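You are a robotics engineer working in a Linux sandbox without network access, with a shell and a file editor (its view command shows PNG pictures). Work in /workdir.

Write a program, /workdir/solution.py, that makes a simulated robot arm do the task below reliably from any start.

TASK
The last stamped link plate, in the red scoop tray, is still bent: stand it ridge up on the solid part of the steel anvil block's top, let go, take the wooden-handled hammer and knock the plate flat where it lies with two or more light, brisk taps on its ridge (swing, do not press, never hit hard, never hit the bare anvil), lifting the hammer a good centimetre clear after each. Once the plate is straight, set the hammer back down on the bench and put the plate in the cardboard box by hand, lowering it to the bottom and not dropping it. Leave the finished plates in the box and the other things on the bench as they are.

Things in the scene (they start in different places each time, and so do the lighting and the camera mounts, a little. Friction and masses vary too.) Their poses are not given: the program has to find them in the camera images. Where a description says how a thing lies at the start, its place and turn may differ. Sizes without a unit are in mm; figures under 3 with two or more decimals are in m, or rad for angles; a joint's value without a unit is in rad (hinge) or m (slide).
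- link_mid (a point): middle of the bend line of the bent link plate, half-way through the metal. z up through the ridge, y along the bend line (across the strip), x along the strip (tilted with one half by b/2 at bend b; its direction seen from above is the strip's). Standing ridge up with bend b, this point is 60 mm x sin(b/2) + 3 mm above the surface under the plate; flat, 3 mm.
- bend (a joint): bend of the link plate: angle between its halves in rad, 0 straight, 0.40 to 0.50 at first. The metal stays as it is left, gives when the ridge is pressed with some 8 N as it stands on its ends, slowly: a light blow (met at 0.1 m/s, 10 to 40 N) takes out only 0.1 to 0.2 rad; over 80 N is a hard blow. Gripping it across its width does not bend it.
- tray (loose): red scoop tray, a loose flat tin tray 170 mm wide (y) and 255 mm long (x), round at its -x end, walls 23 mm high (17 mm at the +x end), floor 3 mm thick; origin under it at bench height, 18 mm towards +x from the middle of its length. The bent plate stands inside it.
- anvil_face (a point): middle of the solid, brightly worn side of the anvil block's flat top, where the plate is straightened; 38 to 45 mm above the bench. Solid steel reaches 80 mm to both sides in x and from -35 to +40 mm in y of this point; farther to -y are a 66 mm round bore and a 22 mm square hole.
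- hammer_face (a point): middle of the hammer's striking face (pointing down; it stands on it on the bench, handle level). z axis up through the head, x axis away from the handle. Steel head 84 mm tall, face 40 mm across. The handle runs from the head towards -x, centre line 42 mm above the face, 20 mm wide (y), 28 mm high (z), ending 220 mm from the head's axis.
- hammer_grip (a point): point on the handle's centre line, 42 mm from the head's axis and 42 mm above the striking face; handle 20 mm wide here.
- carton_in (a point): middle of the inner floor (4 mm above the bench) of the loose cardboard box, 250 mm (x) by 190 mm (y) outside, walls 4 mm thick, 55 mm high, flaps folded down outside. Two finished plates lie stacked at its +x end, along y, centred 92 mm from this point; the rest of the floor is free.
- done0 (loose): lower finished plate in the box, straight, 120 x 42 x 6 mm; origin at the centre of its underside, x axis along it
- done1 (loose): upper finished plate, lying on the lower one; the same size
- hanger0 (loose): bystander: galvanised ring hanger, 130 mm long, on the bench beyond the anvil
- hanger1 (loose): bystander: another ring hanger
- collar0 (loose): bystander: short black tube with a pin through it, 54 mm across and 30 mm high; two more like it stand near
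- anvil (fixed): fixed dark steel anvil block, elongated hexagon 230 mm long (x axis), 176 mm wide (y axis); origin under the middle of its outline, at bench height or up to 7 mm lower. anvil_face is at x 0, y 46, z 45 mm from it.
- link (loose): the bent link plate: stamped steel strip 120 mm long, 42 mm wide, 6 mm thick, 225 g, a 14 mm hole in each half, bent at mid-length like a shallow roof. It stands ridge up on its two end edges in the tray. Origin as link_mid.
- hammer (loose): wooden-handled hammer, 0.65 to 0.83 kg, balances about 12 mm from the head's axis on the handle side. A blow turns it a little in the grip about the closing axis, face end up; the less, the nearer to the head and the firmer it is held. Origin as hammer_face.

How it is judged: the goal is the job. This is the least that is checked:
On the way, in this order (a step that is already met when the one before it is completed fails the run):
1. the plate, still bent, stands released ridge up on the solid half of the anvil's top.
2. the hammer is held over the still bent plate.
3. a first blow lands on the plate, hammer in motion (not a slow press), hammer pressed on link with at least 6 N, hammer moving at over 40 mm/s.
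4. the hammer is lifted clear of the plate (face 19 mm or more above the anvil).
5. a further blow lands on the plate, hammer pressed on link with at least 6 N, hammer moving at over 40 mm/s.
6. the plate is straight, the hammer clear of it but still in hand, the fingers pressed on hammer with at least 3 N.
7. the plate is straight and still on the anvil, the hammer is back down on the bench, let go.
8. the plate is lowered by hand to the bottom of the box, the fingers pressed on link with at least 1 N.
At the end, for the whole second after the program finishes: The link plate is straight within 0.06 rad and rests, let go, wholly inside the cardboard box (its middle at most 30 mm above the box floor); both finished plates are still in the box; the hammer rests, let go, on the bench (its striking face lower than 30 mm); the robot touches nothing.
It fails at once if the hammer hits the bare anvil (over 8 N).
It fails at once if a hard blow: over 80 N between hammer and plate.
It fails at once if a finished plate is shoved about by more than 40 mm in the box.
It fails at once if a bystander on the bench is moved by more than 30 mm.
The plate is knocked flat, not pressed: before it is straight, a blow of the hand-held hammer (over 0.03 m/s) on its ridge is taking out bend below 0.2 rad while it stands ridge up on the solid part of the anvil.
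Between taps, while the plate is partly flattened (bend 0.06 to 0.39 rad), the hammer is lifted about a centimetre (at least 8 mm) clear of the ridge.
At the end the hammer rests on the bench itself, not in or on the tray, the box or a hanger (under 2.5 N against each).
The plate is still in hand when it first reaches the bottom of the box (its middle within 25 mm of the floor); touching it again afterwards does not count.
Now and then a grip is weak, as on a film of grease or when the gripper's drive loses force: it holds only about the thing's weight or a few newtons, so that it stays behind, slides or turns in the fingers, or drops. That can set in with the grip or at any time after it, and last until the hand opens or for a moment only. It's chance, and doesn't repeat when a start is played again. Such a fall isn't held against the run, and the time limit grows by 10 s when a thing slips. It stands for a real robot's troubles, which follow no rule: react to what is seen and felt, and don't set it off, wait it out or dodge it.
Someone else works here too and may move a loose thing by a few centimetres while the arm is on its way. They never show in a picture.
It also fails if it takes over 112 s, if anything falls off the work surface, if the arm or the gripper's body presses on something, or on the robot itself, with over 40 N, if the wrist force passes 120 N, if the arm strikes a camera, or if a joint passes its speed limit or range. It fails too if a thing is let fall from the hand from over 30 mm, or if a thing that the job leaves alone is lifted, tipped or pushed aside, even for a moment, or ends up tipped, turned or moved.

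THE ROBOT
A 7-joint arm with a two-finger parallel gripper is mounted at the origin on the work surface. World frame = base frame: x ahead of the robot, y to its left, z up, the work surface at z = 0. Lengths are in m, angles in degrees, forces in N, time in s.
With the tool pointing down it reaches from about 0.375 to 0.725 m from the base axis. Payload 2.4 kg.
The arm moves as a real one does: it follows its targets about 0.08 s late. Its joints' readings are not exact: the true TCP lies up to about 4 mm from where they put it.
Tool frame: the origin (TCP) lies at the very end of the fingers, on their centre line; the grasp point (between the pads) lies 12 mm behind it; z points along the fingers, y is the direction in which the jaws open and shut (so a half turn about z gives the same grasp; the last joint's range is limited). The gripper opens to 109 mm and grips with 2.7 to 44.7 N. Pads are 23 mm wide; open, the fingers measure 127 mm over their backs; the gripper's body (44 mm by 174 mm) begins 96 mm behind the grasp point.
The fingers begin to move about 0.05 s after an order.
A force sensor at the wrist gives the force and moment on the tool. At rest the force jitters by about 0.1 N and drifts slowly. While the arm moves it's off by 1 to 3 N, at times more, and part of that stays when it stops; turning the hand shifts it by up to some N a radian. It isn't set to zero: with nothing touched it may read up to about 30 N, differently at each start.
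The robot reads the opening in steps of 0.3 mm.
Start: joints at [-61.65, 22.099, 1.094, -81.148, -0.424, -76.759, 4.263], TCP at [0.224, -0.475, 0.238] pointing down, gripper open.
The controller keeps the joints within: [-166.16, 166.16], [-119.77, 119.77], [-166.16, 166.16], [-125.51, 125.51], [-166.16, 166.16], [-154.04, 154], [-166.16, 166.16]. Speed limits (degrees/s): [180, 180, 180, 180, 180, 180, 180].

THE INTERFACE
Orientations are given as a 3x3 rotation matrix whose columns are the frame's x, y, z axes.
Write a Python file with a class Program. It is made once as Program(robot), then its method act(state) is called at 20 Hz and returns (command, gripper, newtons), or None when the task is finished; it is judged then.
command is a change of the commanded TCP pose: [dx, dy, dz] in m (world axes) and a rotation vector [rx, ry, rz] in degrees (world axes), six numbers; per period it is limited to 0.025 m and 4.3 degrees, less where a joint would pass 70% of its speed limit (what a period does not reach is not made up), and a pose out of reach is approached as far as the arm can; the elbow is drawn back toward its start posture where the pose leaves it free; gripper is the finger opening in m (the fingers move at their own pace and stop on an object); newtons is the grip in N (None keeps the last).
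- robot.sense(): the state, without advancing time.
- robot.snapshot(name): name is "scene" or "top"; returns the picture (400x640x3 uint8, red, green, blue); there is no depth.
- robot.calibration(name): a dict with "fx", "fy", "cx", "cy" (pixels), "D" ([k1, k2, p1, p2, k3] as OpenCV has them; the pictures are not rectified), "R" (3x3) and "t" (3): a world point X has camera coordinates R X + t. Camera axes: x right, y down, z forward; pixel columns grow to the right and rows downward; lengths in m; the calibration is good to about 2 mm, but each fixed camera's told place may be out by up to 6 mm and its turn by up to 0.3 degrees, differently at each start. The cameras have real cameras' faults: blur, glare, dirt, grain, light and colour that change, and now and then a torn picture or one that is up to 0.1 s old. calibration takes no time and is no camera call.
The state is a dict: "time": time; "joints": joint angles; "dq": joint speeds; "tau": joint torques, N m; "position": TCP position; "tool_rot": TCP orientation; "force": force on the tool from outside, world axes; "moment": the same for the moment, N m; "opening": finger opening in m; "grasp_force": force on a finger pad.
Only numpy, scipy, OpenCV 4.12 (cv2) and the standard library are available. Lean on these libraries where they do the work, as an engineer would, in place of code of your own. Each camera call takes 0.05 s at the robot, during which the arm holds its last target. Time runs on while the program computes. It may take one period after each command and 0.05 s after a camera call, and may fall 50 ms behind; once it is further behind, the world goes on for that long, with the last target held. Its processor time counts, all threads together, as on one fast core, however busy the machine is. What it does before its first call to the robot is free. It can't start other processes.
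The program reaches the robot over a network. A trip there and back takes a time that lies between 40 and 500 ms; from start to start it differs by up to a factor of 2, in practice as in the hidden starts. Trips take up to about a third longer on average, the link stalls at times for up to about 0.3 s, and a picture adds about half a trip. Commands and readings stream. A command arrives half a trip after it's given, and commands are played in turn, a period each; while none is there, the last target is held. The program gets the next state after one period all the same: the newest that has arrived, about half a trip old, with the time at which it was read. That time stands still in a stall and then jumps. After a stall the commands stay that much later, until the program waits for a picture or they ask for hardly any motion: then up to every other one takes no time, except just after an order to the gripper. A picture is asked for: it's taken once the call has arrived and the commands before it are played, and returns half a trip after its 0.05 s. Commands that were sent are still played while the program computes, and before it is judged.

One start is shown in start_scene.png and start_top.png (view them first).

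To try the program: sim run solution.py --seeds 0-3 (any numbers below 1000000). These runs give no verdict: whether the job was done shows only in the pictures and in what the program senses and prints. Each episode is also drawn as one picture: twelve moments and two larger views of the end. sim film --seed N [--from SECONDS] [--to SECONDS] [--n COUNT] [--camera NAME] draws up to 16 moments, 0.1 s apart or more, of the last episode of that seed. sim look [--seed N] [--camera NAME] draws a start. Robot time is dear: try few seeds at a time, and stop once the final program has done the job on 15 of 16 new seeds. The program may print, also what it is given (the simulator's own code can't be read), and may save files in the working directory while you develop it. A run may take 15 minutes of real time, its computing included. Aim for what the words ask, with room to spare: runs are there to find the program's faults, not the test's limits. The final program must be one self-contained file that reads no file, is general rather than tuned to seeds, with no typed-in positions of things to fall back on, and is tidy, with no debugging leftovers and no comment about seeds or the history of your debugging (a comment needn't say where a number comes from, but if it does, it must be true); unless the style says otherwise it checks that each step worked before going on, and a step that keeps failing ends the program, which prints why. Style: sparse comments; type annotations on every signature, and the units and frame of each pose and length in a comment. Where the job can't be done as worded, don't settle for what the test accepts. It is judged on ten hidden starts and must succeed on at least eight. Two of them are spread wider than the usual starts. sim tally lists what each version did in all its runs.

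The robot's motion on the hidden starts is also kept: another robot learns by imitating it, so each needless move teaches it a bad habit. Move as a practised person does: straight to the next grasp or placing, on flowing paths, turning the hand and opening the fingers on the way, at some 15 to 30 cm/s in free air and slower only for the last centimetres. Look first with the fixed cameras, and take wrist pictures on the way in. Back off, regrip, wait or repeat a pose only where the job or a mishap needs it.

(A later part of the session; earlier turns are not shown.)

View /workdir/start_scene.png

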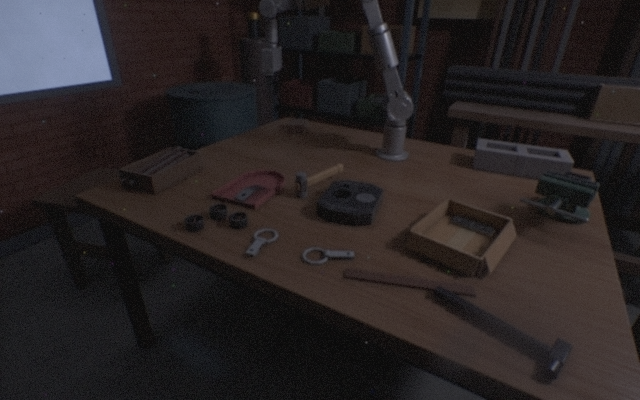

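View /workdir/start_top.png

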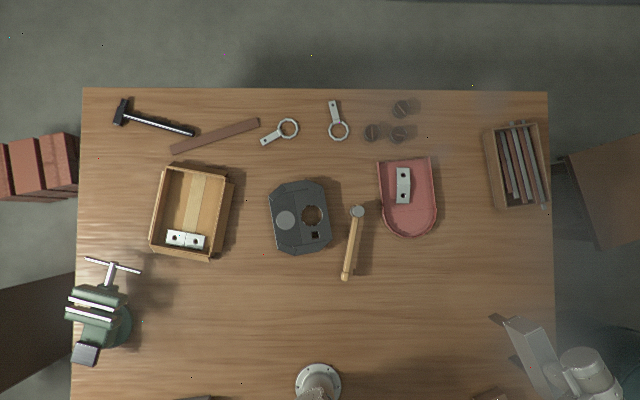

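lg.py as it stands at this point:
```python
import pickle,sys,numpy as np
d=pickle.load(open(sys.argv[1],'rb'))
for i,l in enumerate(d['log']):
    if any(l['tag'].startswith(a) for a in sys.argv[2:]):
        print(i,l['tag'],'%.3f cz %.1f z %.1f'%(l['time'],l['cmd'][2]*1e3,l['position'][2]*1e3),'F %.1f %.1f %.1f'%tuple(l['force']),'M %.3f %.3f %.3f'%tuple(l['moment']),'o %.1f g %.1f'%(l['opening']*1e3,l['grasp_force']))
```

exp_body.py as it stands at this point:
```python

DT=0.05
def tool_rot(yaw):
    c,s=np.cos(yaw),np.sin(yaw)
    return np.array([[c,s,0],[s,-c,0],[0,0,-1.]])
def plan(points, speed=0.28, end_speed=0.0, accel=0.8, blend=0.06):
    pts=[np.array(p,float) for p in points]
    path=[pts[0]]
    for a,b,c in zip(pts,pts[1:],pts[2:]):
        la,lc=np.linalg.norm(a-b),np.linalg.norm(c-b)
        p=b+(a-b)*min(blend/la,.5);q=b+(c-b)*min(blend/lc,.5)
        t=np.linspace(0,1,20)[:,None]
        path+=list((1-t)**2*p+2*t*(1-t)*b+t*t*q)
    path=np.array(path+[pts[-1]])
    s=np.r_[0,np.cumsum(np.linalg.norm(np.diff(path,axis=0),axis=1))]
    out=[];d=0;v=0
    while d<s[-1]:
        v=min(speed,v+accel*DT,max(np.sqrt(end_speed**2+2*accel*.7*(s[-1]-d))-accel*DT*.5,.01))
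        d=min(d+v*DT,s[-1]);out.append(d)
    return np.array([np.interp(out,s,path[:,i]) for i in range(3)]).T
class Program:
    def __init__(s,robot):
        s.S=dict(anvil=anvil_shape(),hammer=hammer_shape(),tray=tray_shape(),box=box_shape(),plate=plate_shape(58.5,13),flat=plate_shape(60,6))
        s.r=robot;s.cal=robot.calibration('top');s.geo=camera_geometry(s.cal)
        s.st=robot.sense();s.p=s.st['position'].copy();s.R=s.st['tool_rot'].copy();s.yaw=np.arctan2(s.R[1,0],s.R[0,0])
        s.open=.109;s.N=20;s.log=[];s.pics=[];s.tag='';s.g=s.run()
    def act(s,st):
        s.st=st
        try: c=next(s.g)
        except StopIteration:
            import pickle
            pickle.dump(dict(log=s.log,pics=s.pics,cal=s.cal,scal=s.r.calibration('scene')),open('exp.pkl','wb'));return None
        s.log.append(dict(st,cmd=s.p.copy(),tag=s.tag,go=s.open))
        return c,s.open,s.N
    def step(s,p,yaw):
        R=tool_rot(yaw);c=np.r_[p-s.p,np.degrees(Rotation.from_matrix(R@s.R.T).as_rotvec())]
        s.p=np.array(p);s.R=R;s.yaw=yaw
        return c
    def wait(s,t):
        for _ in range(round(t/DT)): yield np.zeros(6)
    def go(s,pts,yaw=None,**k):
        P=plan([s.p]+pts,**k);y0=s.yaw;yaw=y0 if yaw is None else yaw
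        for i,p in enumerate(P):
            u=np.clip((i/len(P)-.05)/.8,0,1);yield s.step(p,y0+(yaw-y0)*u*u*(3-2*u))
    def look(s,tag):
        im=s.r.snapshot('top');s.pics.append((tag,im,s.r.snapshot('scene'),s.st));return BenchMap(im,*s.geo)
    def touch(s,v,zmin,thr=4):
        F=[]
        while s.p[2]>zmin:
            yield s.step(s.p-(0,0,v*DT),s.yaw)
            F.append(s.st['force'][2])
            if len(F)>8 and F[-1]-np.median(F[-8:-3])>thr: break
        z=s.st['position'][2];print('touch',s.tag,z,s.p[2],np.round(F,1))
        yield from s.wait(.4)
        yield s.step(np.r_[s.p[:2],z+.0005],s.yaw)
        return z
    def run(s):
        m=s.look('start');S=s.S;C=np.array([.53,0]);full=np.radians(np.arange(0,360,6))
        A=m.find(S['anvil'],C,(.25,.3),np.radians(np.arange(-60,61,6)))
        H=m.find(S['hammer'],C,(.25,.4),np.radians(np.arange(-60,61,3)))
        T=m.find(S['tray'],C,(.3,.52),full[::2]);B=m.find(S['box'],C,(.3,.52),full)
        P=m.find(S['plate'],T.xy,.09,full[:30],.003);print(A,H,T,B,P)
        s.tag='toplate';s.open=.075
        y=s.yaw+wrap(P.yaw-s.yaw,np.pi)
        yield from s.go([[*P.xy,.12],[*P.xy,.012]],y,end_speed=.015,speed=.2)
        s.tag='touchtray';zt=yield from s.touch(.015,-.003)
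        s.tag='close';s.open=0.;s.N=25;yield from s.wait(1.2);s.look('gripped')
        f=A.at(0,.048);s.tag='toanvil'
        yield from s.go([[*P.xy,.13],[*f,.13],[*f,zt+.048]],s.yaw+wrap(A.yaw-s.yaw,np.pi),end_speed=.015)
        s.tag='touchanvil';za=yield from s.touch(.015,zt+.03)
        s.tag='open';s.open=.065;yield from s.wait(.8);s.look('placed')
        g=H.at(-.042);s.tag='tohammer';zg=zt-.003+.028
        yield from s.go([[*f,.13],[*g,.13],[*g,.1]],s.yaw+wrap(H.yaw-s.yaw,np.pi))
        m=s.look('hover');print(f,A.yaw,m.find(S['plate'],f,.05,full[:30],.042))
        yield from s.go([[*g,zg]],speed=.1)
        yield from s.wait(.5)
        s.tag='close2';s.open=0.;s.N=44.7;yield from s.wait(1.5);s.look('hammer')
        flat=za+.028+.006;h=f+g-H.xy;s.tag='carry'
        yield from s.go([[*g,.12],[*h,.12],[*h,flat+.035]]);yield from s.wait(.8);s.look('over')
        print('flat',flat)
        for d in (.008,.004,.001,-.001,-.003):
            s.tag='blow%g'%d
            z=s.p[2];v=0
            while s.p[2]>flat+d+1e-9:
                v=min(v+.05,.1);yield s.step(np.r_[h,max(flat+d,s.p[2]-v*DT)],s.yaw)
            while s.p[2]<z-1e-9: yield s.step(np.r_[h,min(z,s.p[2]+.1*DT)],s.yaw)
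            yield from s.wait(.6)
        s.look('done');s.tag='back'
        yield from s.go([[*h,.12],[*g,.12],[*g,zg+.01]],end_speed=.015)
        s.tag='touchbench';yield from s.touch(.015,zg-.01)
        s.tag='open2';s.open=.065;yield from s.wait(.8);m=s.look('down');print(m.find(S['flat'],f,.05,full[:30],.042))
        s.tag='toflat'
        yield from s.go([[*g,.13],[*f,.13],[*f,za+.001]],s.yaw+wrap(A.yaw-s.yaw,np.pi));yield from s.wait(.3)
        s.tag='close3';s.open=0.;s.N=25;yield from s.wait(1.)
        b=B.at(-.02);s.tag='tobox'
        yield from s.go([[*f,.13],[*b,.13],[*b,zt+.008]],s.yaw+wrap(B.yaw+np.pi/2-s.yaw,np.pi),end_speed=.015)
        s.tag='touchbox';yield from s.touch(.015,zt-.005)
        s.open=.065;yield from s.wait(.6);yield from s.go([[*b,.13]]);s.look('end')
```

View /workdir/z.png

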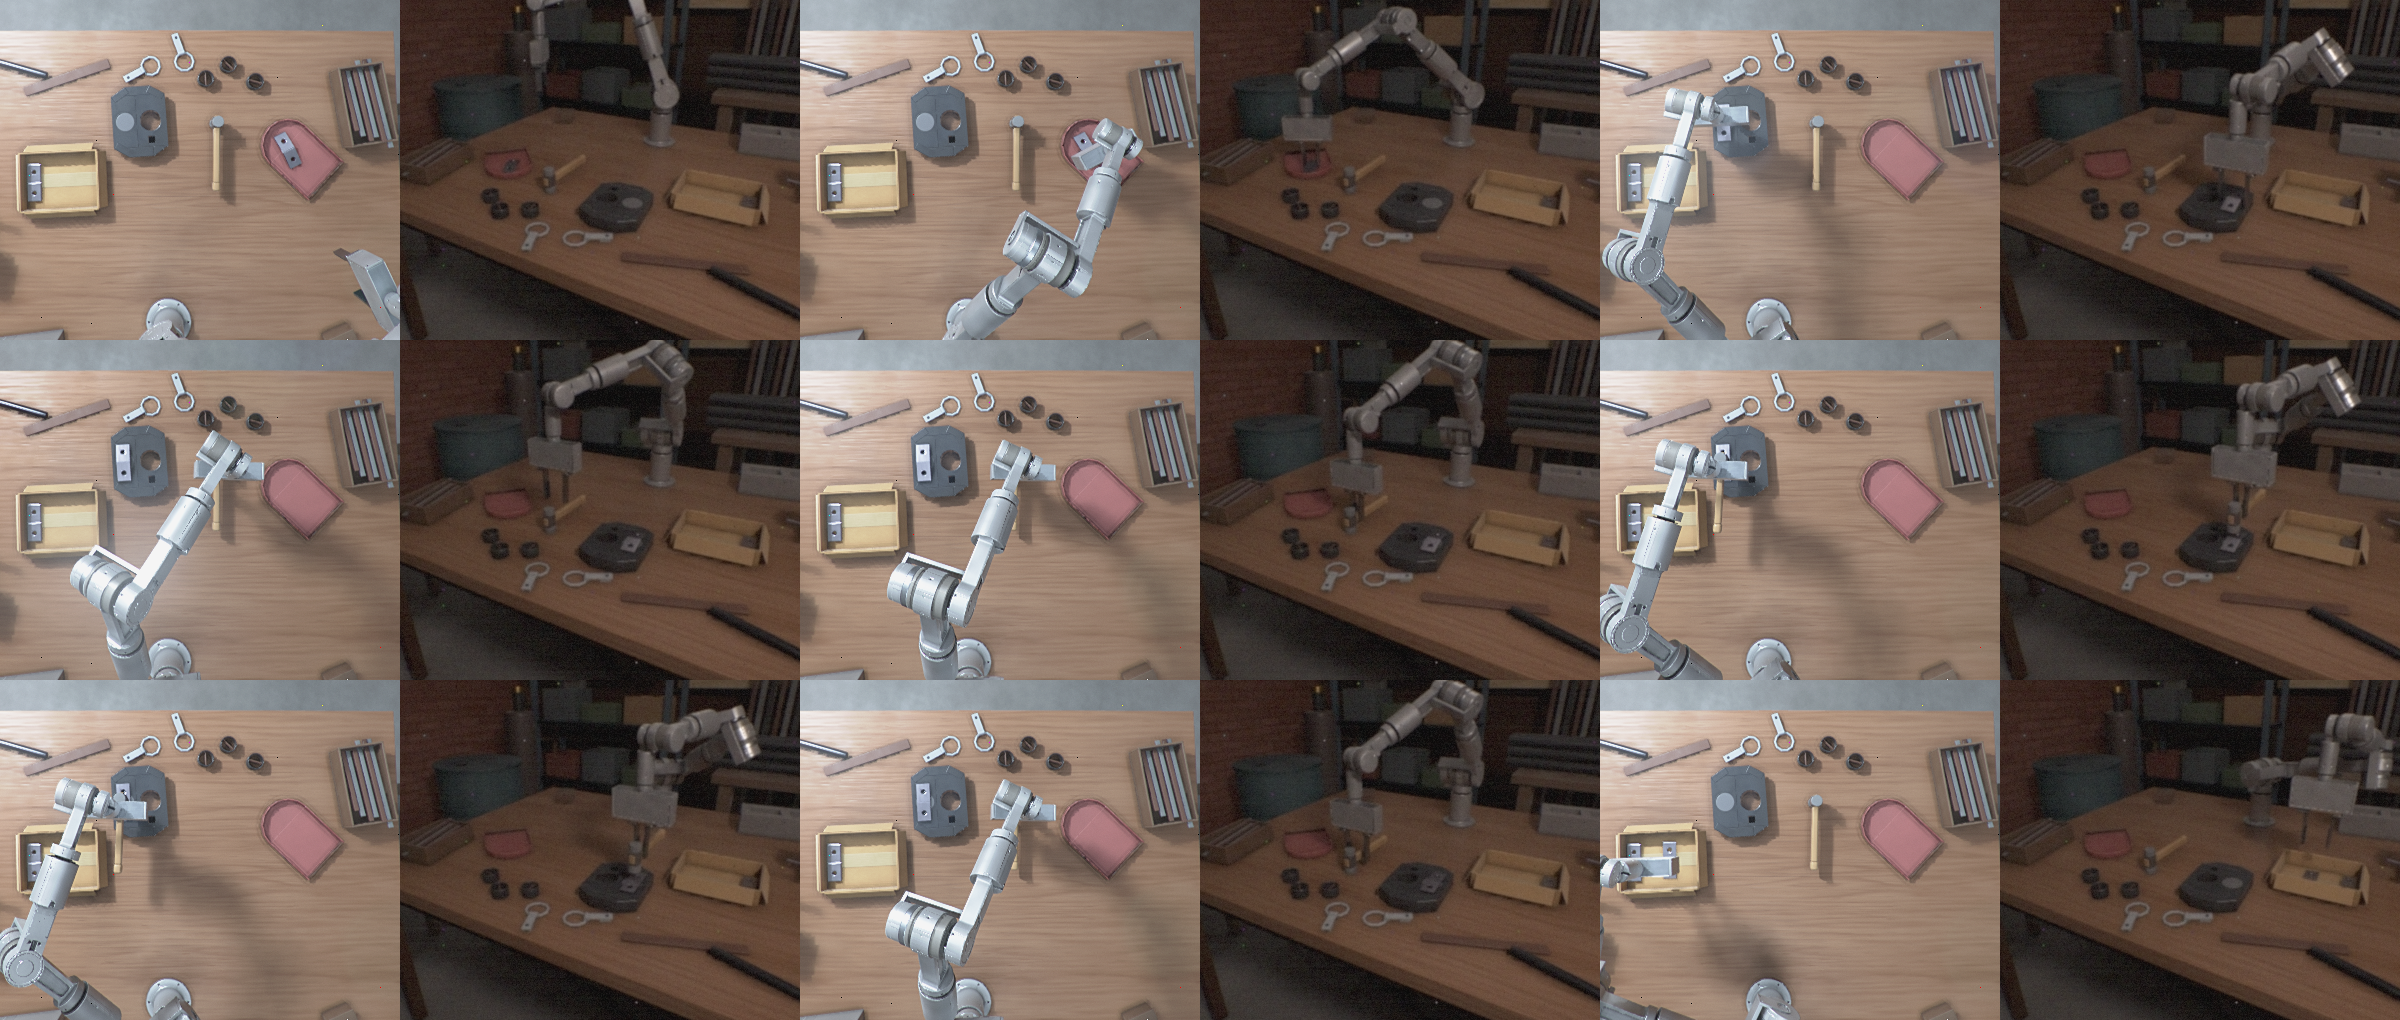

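```bash
cd /workdir; cp exp.pkl exp5.pkl; sed -i 's/for d in (.008,.004,.001,-.001,-.003)/for d in (.003,-.002,-.007,-.008,-.008,-.009)/; s/y=s.yaw+wrap(P.yaw-s.yaw,np.pi)/az=np.arctan2(P.xy[1],P.xy[0]);y=az+wrap(P.yaw-az,np.pi);yield from s.go([[.45,0,.16]],speed=.28,end_speed=.1)/; s/s.yaw+wrap(A.yaw-s.yaw,np.pi)/A.yaw/' exp_body.py; cat vis.py exp_body.py > exp.py; sim run exp.py --seeds 0 | cut -c1-250; cat > bl.py <<'E'
import pickle,sys,numpy as np
d=pickle.load(open(sys.argv[1],'rb'));L=d['log']
last=None
for l in L:
    if l['tag']!=last: print(l['tag'],l['joints'].round(0)); last=l['tag']
    if l['tag'].startswith('blow'):
        z=l['position'][2]+.042*l['tool_rot'][2,0]
        if l['position'][2]<float(sys.argv[2]): print('   %.3f z %.1f face %.1f'%(l['time'],l['position'][2]*1e3,z*1e3),'F %.1f %.1f %.1f'%tuple(l['force']),'M %.3f %.3f'%tuple(l['moment'][:2]), (l['position'][:2]-l['cmd'][:2]).round(4))
E
python3 bl.py exp.pkl .096; python3 lg.py exp.pkl touchbench
```

```text
seed 0: ran (48.41 s, 0.3 s of it while the program computed)
  peaks (forces smoothed over 0.04 s; joint_speed as a share of its limit): {'wrist_N': 31.26, 'joint_speed': 0.54}
  printed:
    Pose(xy=array([0.49570776, 0.20991108]), yaw=0.03780718336483932, score=1.010114219861169) Pose(xy=array([ 0.57274626, -0.09312381]), yaw=-0.03872351392346625, score=1.3314350289251076) Pose(xy=array([0.49607512, 0.46757552]), yaw=2.4961566973326
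    touch touchtray 0.0036504815777629786 -0.0007500000000000015 [-22.7 -22.8 -22.3 -22.7 -22.5 -22.9 -22.6 -22.7 -22.5 -22.2 -22.3 -22.5
     -22.3 -21.9 -22.3 -19.6 -16.8]
    touch touchanvil 0.04419124000865358 0.03890048157776297 [-24.8 -25.6 -25.  -25.1 -24.9 -24.5 -25.1 -25.3 -24.7 -24.5 -24.2 -24.2
     -24.5 -24.4 -24.2 -20.7 -16.3]
    [0.49389345 0.25787678] 0.03780718336483932 Pose(xy=array([0.48994635, 0.26232649]), yaw=3.17362503522227, score=1.4969969269922159)
    flat 0.07819124000865359
    touch touchbench 0.02939980673126314 0.025150481577762965 [-30.5 -30.2 -30.2 -29.7 -29.6 -30.  -30.1 -30.5 -30.1 -29.9 -29.8 -29.6
     -29.7 -29.4 -29.5 -30.  -29.8 -21.4]
    Pose(xy=array([0.49203946, 0.26343948]), yaw=0.04166666666666667, score=1.5850003038454448)
    touch touchbox 0.00682386290651547 0.0019004815777629769 [-24.7 -25.  -25.2 -25.1 -24.4 -24.3 -24.9 -24.8 -24.9 -24.9 -24.8 -24.1
     -18.4]
seed 0 drawn, picture: /workdir/pics/film_20_0.png
1 run
toplate [-62.  22.   1. -81.  -0. -77.   4.]
touchtray [ 36.  47.  28. -76. -23. -63. -23.]
close [ 41.  48.  18. -75. -16. -59. -28.]
toanvil [ 44.  48.  13. -74. -11. -59. -31.]
touchanvil [ 38.  37. -11. -88.   7. -55.  24.]
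open [ 36.  38.  -7. -91.   5. -52.  26.]
tohammer [ 34.  37.  -5. -91.   3. -53.  27.]
close2 [ -4.  36.  -3. -96.   2. -48.  -5.]
carry [ -4.  36.  -2. -96.   1. -48.  -4.]
blow0.003 [ 33.  27.   1. -94.  -1. -58.  38.]
   23.725 z 91.5 face 91.4 F -0.0 12.4 -15.7 M 0.200 0.368 [-0.0014  0.0001]
   23.775 z 88.7 face 88.8 F 1.3 11.6 -10.5 M -0.221 0.219 [-0.0002  0.0007]
   23.808 z 86.9 face 87.1 F 3.8 11.7 -16.9 M -0.132 -0.099 [0.0005 0.0011]
   23.867 z 86.7 face 86.9 F 5.2 11.6 -25.1 M -0.059 -0.258 [0.0006 0.0013]
   23.917 z 87.9 face 87.9 F 5.1 12.8 -32.1 M 0.427 0.100 [-0.0012  0.0001]
   23.950 z 90.0 face 89.6 F 5.0 11.4 -30.1 M 0.112 0.248 [-0.0034 -0.002 ]
   24.008 z 94.0 face 93.6 F 3.3 11.9 -32.0 M 0.150 0.254 [-0.0041 -0.0033]
blow-0.002 [ 34.  28.   1. -94.  -0. -58.  38.]
   25.225 z 94.0 face 94.0 F 3.8 10.6 -29.9 M 0.133 0.400 [-0.0009 -0.0001]
   25.267 z 89.2 face 89.2 F 4.0 10.9 -30.2 M 0.160 0.218 [-0.001  -0.0004]
   25.300 z 86.0 face 86.0 F 0.2 12.0 -16.1 M 0.200 0.357 [-0.0008 -0.0005]
   25.367 z 82.3 face 82.5 F 2.9 12.0 -16.4 M 0.007 -0.007 [0.0009 0.0001]
   25.425 z 82.1 face 82.3 F 4.6 12.7 -26.3 M 0.219 -0.033 [0.0012 0.0001]
   25.475 z 83.3 face 83.2 F 5.1 13.6 -32.0 M 0.387 0.112 [-0.0007 -0.001 ]
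   25.517 z 86.1 face 85.7 F 2.6 9.7 -31.0 M -0.050 0.522 [-0.0036 -0.0032]
   25.567 z 90.6 face 90.1 F 3.5 11.7 -31.9 M 0.182 0.343 [-0.004  -0.0037]
blow-0.007 [ 34.  28.   0. -94.  -0. -58.  38.]
   26.417 z 95.9 face 95.9 F 3.8 11.1 -29.4 M 0.113 0.363 [-0.0012  0.0014]
   26.458 z 91.0 face 91.0 F 3.5 11.9 -30.3 M 0.120 0.285 [-0.0018  0.0008]
   26.508 z 85.6 face 85.6 F 4.7 13.2 -30.0 M 0.260 0.134 [-0.0014  0.0007]
   26.575 z 80.1 face 80.2 F 0.3 11.1 -13.0 M -0.062 0.366 [-0.0008  0.0006]
   26.625 z 77.8 face 78.0 F -0.2 12.5 -0.2 M 0.069 0.291 [0.0009 0.0011]
   26.667 z 78.0 face 78.2 F 2.4 13.4 -13.5 M 0.283 -0.109 [0.001  0.0011]
   26.725 z 78.9 face 79.0 F 6.4 13.8 -31.4 M 0.487 -0.185 [0.0005 0.0009]
   26.767 z 80.9 face 80.7 F 4.4 12.4 -32.0 M 0.325 0.097 [-0.0024 -0.001 ]
   26.817 z 84.9 face 84.4 F 0.5 11.2 -31.3 M 0.082 0.561 [-0.0048 -0.0028]
   26.867 z 90.1 face 89.8 F 2.8 12.9 -30.8 M 0.232 0.108 [-0.0034 -0.0024]
blow-0.008 [ 34.  28.  -0. -94.  -0. -58.  37.]
   27.925 z 93.9 face 93.9 F 3.2 11.0 -30.4 M 0.146 0.395 [-0.0017  0.0013]
   27.950 z 91.0 face 91.0 F 3.3 11.5 -30.2 M 0.134 0.298 [-0.002   0.0012]
   28.025 z 83.0 face 83.0 F 5.1 13.2 -29.5 M 0.280 0.113 [-0.0016  0.0016]
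   28.075 z 78.0 face 78.0 F -0.4 12.8 -12.5 M 0.299 0.223 [-0.0017  0.0015]
   28.117 z 77.5 face 77.6 F -4.4 11.4 6.5 M -0.196 1.044 [-0.0012  0.0018]
   28.158 z 77.4 face 77.7 F 0.2 12.2 2.5 M -0.048 0.467 [0.001  0.0023]
   28.217 z 77.7 face 78.1 F 4.1 12.5 -17.9 M 0.070 -0.201 [0.0015 0.0023]
   28.267 z 78.4 face 78.6 F 4.9 14.9 -32.1 M 0.602 -0.068 [0.0005 0.0017]
   28.325 z 81.4 face 81.0 F 1.5 11.1 -29.8 M -0.110 0.558 [-0.004  -0.0017]
   28.375 z 85.5 face 85.1 F 3.6 11.9 -31.1 M 0.113 0.331 [-0.0047 -0.0026]
   28.417 z 90.2 face 89.9 F 3.2 12.7 -29.6 M 0.332 0.119 [-0.0032 -0.0021]
   28.417 z 90.2 face 89.9 F 3.2 12.7 -29.6 M 0.332 0.119 [-0.0032 -0.0021]
   28.417 z 90.2 face 89.9 F 3.2 12.7 -29.6 M 0.332 0.119 [-0.0032 -0.0021]
   28.417 z 90.2 face 89.9 F 3.2 12.7 -29.6 M 0.332 0.119 [-0.0032 -0.0021]
   28.417 z 90.2 face 89.9 F 3.2 12.7 -29.6 M 0.332 0.119 [-0.0032 -0.0021]
   28.417 z 90.2 face 89.9 F 3.2 12.7 -29.6 M 0.332 0.119 [-0.0032 -0.0021]
   29.525 z 91.1 face 91.1 F 2.7 13.5 -31.3 M 0.122 0.287 [-0.0014  0.0003]
   29.575 z 85.7 face 85.7 F 3.7 12.7 -30.5 M 0.262 0.142 [-0.001   0.0001]
   29.625 z 80.5 face 80.5 F 3.8 13.6 -31.1 M 0.256 0.111 [-0.0007  0.    ]
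   29.675 z 77.5 face 77.5 F -4.6 11.0 2.2 M -0.069 1.173 [-0.0009 -0.0001]
   29.725 z 77.3 face 77.5 F -2.1 12.1 3.1 M 0.005 0.712 [0.0012 0.0006]
   29.767 z 77.4 face 77.7 F 1.3 12.4 -6.5 M 0.024 0.165 [0.002  0.0008]
   29.825 z 77.9 face 78.2 F 7.9 14.8 -30.2 M 0.436 -0.380 [0.002  0.0007]
   29.875 z 79.7 face 79.6 F 5.4 13.1 -32.5 M 0.268 0.056 [-0.0013 -0.0016]
   29.925 z 83.3 face 82.8 F 2.0 12.1 -32.1 M 0.097 0.617 [-0.0042 -0.0038]
   29.975 z 88.3 face 87.9 F 4.9 13.6 -31.6 M 0.238 0.133 [-0.003  -0.0036]
   30.017 z 93.2 face 93.0 F 4.9 12.6 -30.5 M 0.252 0.038 [-0.0016 -0.0032]
blow-0.009 [ 34.  28.  -0. -94.   0. -58.  37.]
   31.017 z 94.9 face 94.9 F 2.5 12.1 -29.8 M 0.118 0.362 [-0.0013  0.0011]
   31.067 z 89.1 face 89.1 F 3.2 12.0 -30.1 M 0.175 0.234 [-0.0018  0.0009]
   31.117 z 83.8 face 83.8 F 4.3 12.3 -30.2 M 0.290 0.125 [-0.0015  0.0012]
   31.175 z 77.8 face 77.8 F 3.8 14.0 -13.7 M 0.543 0.336 [-0.0014  0.0011]
   31.225 z 77.2 face 77.3 F -2.3 10.3 6.6 M -0.416 0.816 [-0.0007  0.0016]
   31.250 z 77.1 face 77.3 F -2.4 11.6 6.7 M -0.210 0.763 [0.0004 0.002 ]
   31.317 z 77.4 face 77.8 F 4.4 12.2 -15.9 M 0.103 -0.211 [0.0016 0.0023]
   31.358 z 77.8 face 78.1 F 8.5 12.8 -30.1 M 0.220 -0.549 [0.0013 0.0023]
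   31.408 z 79.4 face 79.3 F 5.0 12.0 -31.4 M 0.212 0.016 [-0.0023  0.    ]
   31.467 z 83.7 face 83.3 F 0.8 12.1 -30.9 M 0.168 0.568 [-0.0052 -0.0023]
   31.517 z 89.0 face 88.7 F 3.4 13.1 -29.6 M 0.348 0.172 [-0.0035 -0.0019]
   31.567 z 95.0 face 94.8 F 5.1 12.0 -29.4 M 0.193 -0.003 [-0.0021 -0.0015]
back [ 34.  28.  -1. -94.   0. -58.  37.]
touchbench [ -4.  34.  -3. -95.   2. -50.  -4.]
open2 [ -4.  36.  -2. -96.   1. -48.  -4.]
toflat [ -5.  36.  -2. -96.   1. -48.  -3.]
close3 [ 30.  36.   3. -93.  -2. -52.  32.]
tobox [ 30.  36.   2. -92.  -2. -52.  32.]
touchbox [-29.  35.  -3. -99.   2. -46. -54.]
612 touchbench 34.633 cz 37.9 z 49.5 F 4.2 12.5 -30.7 M 0.208 0.156 0.010 o 19.9 g 44.7
613 touchbench 34.692 cz 37.2 z 44.9 F 4.0 12.3 -30.5 M 0.251 0.199 0.010 o 19.9 g 44.7
614 touchbench 34.742 cz 36.4 z 42.3 F 4.3 12.7 -30.2 M 0.259 0.201 0.005 o 19.9 g 44.7
615 touchbench 34.775 cz 35.7 z 41.3 F 4.6 13.0 -30.2 M 0.242 0.201 0.006 o 19.9 g 44.7
616 touchbench 34.842 cz 34.9 z 40.3 F 4.0 12.4 -29.7 M 0.167 0.198 -0.000 o 19.9 g 44.7
617 touchbench 34.883 cz 34.2 z 39.7 F 4.3 13.2 -29.6 M 0.245 0.137 -0.003 o 19.9 g 44.7
618 touchbench 34.925 cz 33.4 z 38.9 F 4.5 12.9 -30.0 M 0.253 0.138 0.004 o 19.9 g 44.7
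619 touchbench 34.975 cz 32.7 z 38.0 F 4.0 12.2 -30.1 M 0.245 0.167 -0.000 o 19.9 g 44.7
620 touchbench 35.033 cz 31.9 z 36.8 F 4.5 12.6 -30.5 M 0.250 0.168 0.004 o 19.9 g 44.7
621 touchbench 35.092 cz 31.2 z 35.7 F 4.7 12.2 -30.1 M 0.240 0.159 0.005 o 19.9 g 44.7
622 touchbench 35.125 cz 30.4 z 35.2 F 4.6 12.2 -29.9 M 0.242 0.162 0.004 o 19.9 g 44.7
623 touchbench 35.183 cz 29.7 z 34.2 F 4.2 12.5 -29.8 M 0.242 0.169 0.003 o 19.9 g 44.7
624 touchbench 35.242 cz 28.9 z 33.2 F 4.2 12.3 -29.6 M 0.230 0.168 -0.003 o 19.9 g 44.7
625 touchbench 35.283 cz 28.2 z 32.5 F 3.9 12.6 -29.7 M 0.237 0.164 0.003 o 19.9 g 44.7
626 touchbench 35.342 cz 27.4 z 31.6 F 4.4 12.5 -29.4 M 0.245 0.162 -0.001 o 19.9 g 44.7
627 touchbench 35.367 cz 26.7 z 31.2 F 4.4 12.7 -29.5 M 0.243 0.157 0.003 o 19.9 g 44.7
628 touchbench 35.433 cz 25.9 z 30.2 F 4.3 12.1 -30.0 M 0.240 0.161 0.002 o 19.9 g 44.7
629 touchbench 35.467 cz 25.2 z 29.7 F 3.8 12.1 -29.8 M 0.237 0.160 -0.005 o 19.9 g 44.7
630 touchbench 35.542 cz 25.2 z 29.4 F 2.3 12.7 -21.4 M 0.336 0.405 0.035 o 19.9 g 44.7
631 touchbench 35.583 cz 25.2 z 29.3 F 1.9 12.7 -18.3 M 0.330 0.502 0.014 o 19.9 g 44.7
632 touchbench 35.633 cz 25.2 z 29.2 F 0.5 13.1 -13.7 M 0.367 0.640 0.010 o 19.9 g 44.7
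633 touchbench 35.692 cz 25.2 z 29.1 F -0.4 13.6 -9.3 M 0.473 0.745 0.025 o 19.9 g 44.7
634 touchbench 35.717 cz 25.2 z 29.1 F -0.9 14.0 -8.0 M 0.549 0.765 0.041 o 19.9 g 44.7
635 touchbench 35.783 cz 25.2 z 29.1 F -0.6 13.8 -7.8 M 0.528 0.759 0.038 o 19.9 g 44.7
636 touchbench 35.825 cz 25.2 z 29.0 F -1.0 14.0 -7.3 M 0.551 0.771 0.031 o 19.9 g 44.7
637 touchbench 35.883 cz 25.2 z 29.0 F -1.3 13.9 -6.3 M 0.581 0.821 0.040 o 19.9 g 44.7
638 touchbench 35.942 cz 29.9 z 29.0 F -1.6 14.0 -5.5 M 0.606 0.861 0.048 o 19.9 g 44.7
```

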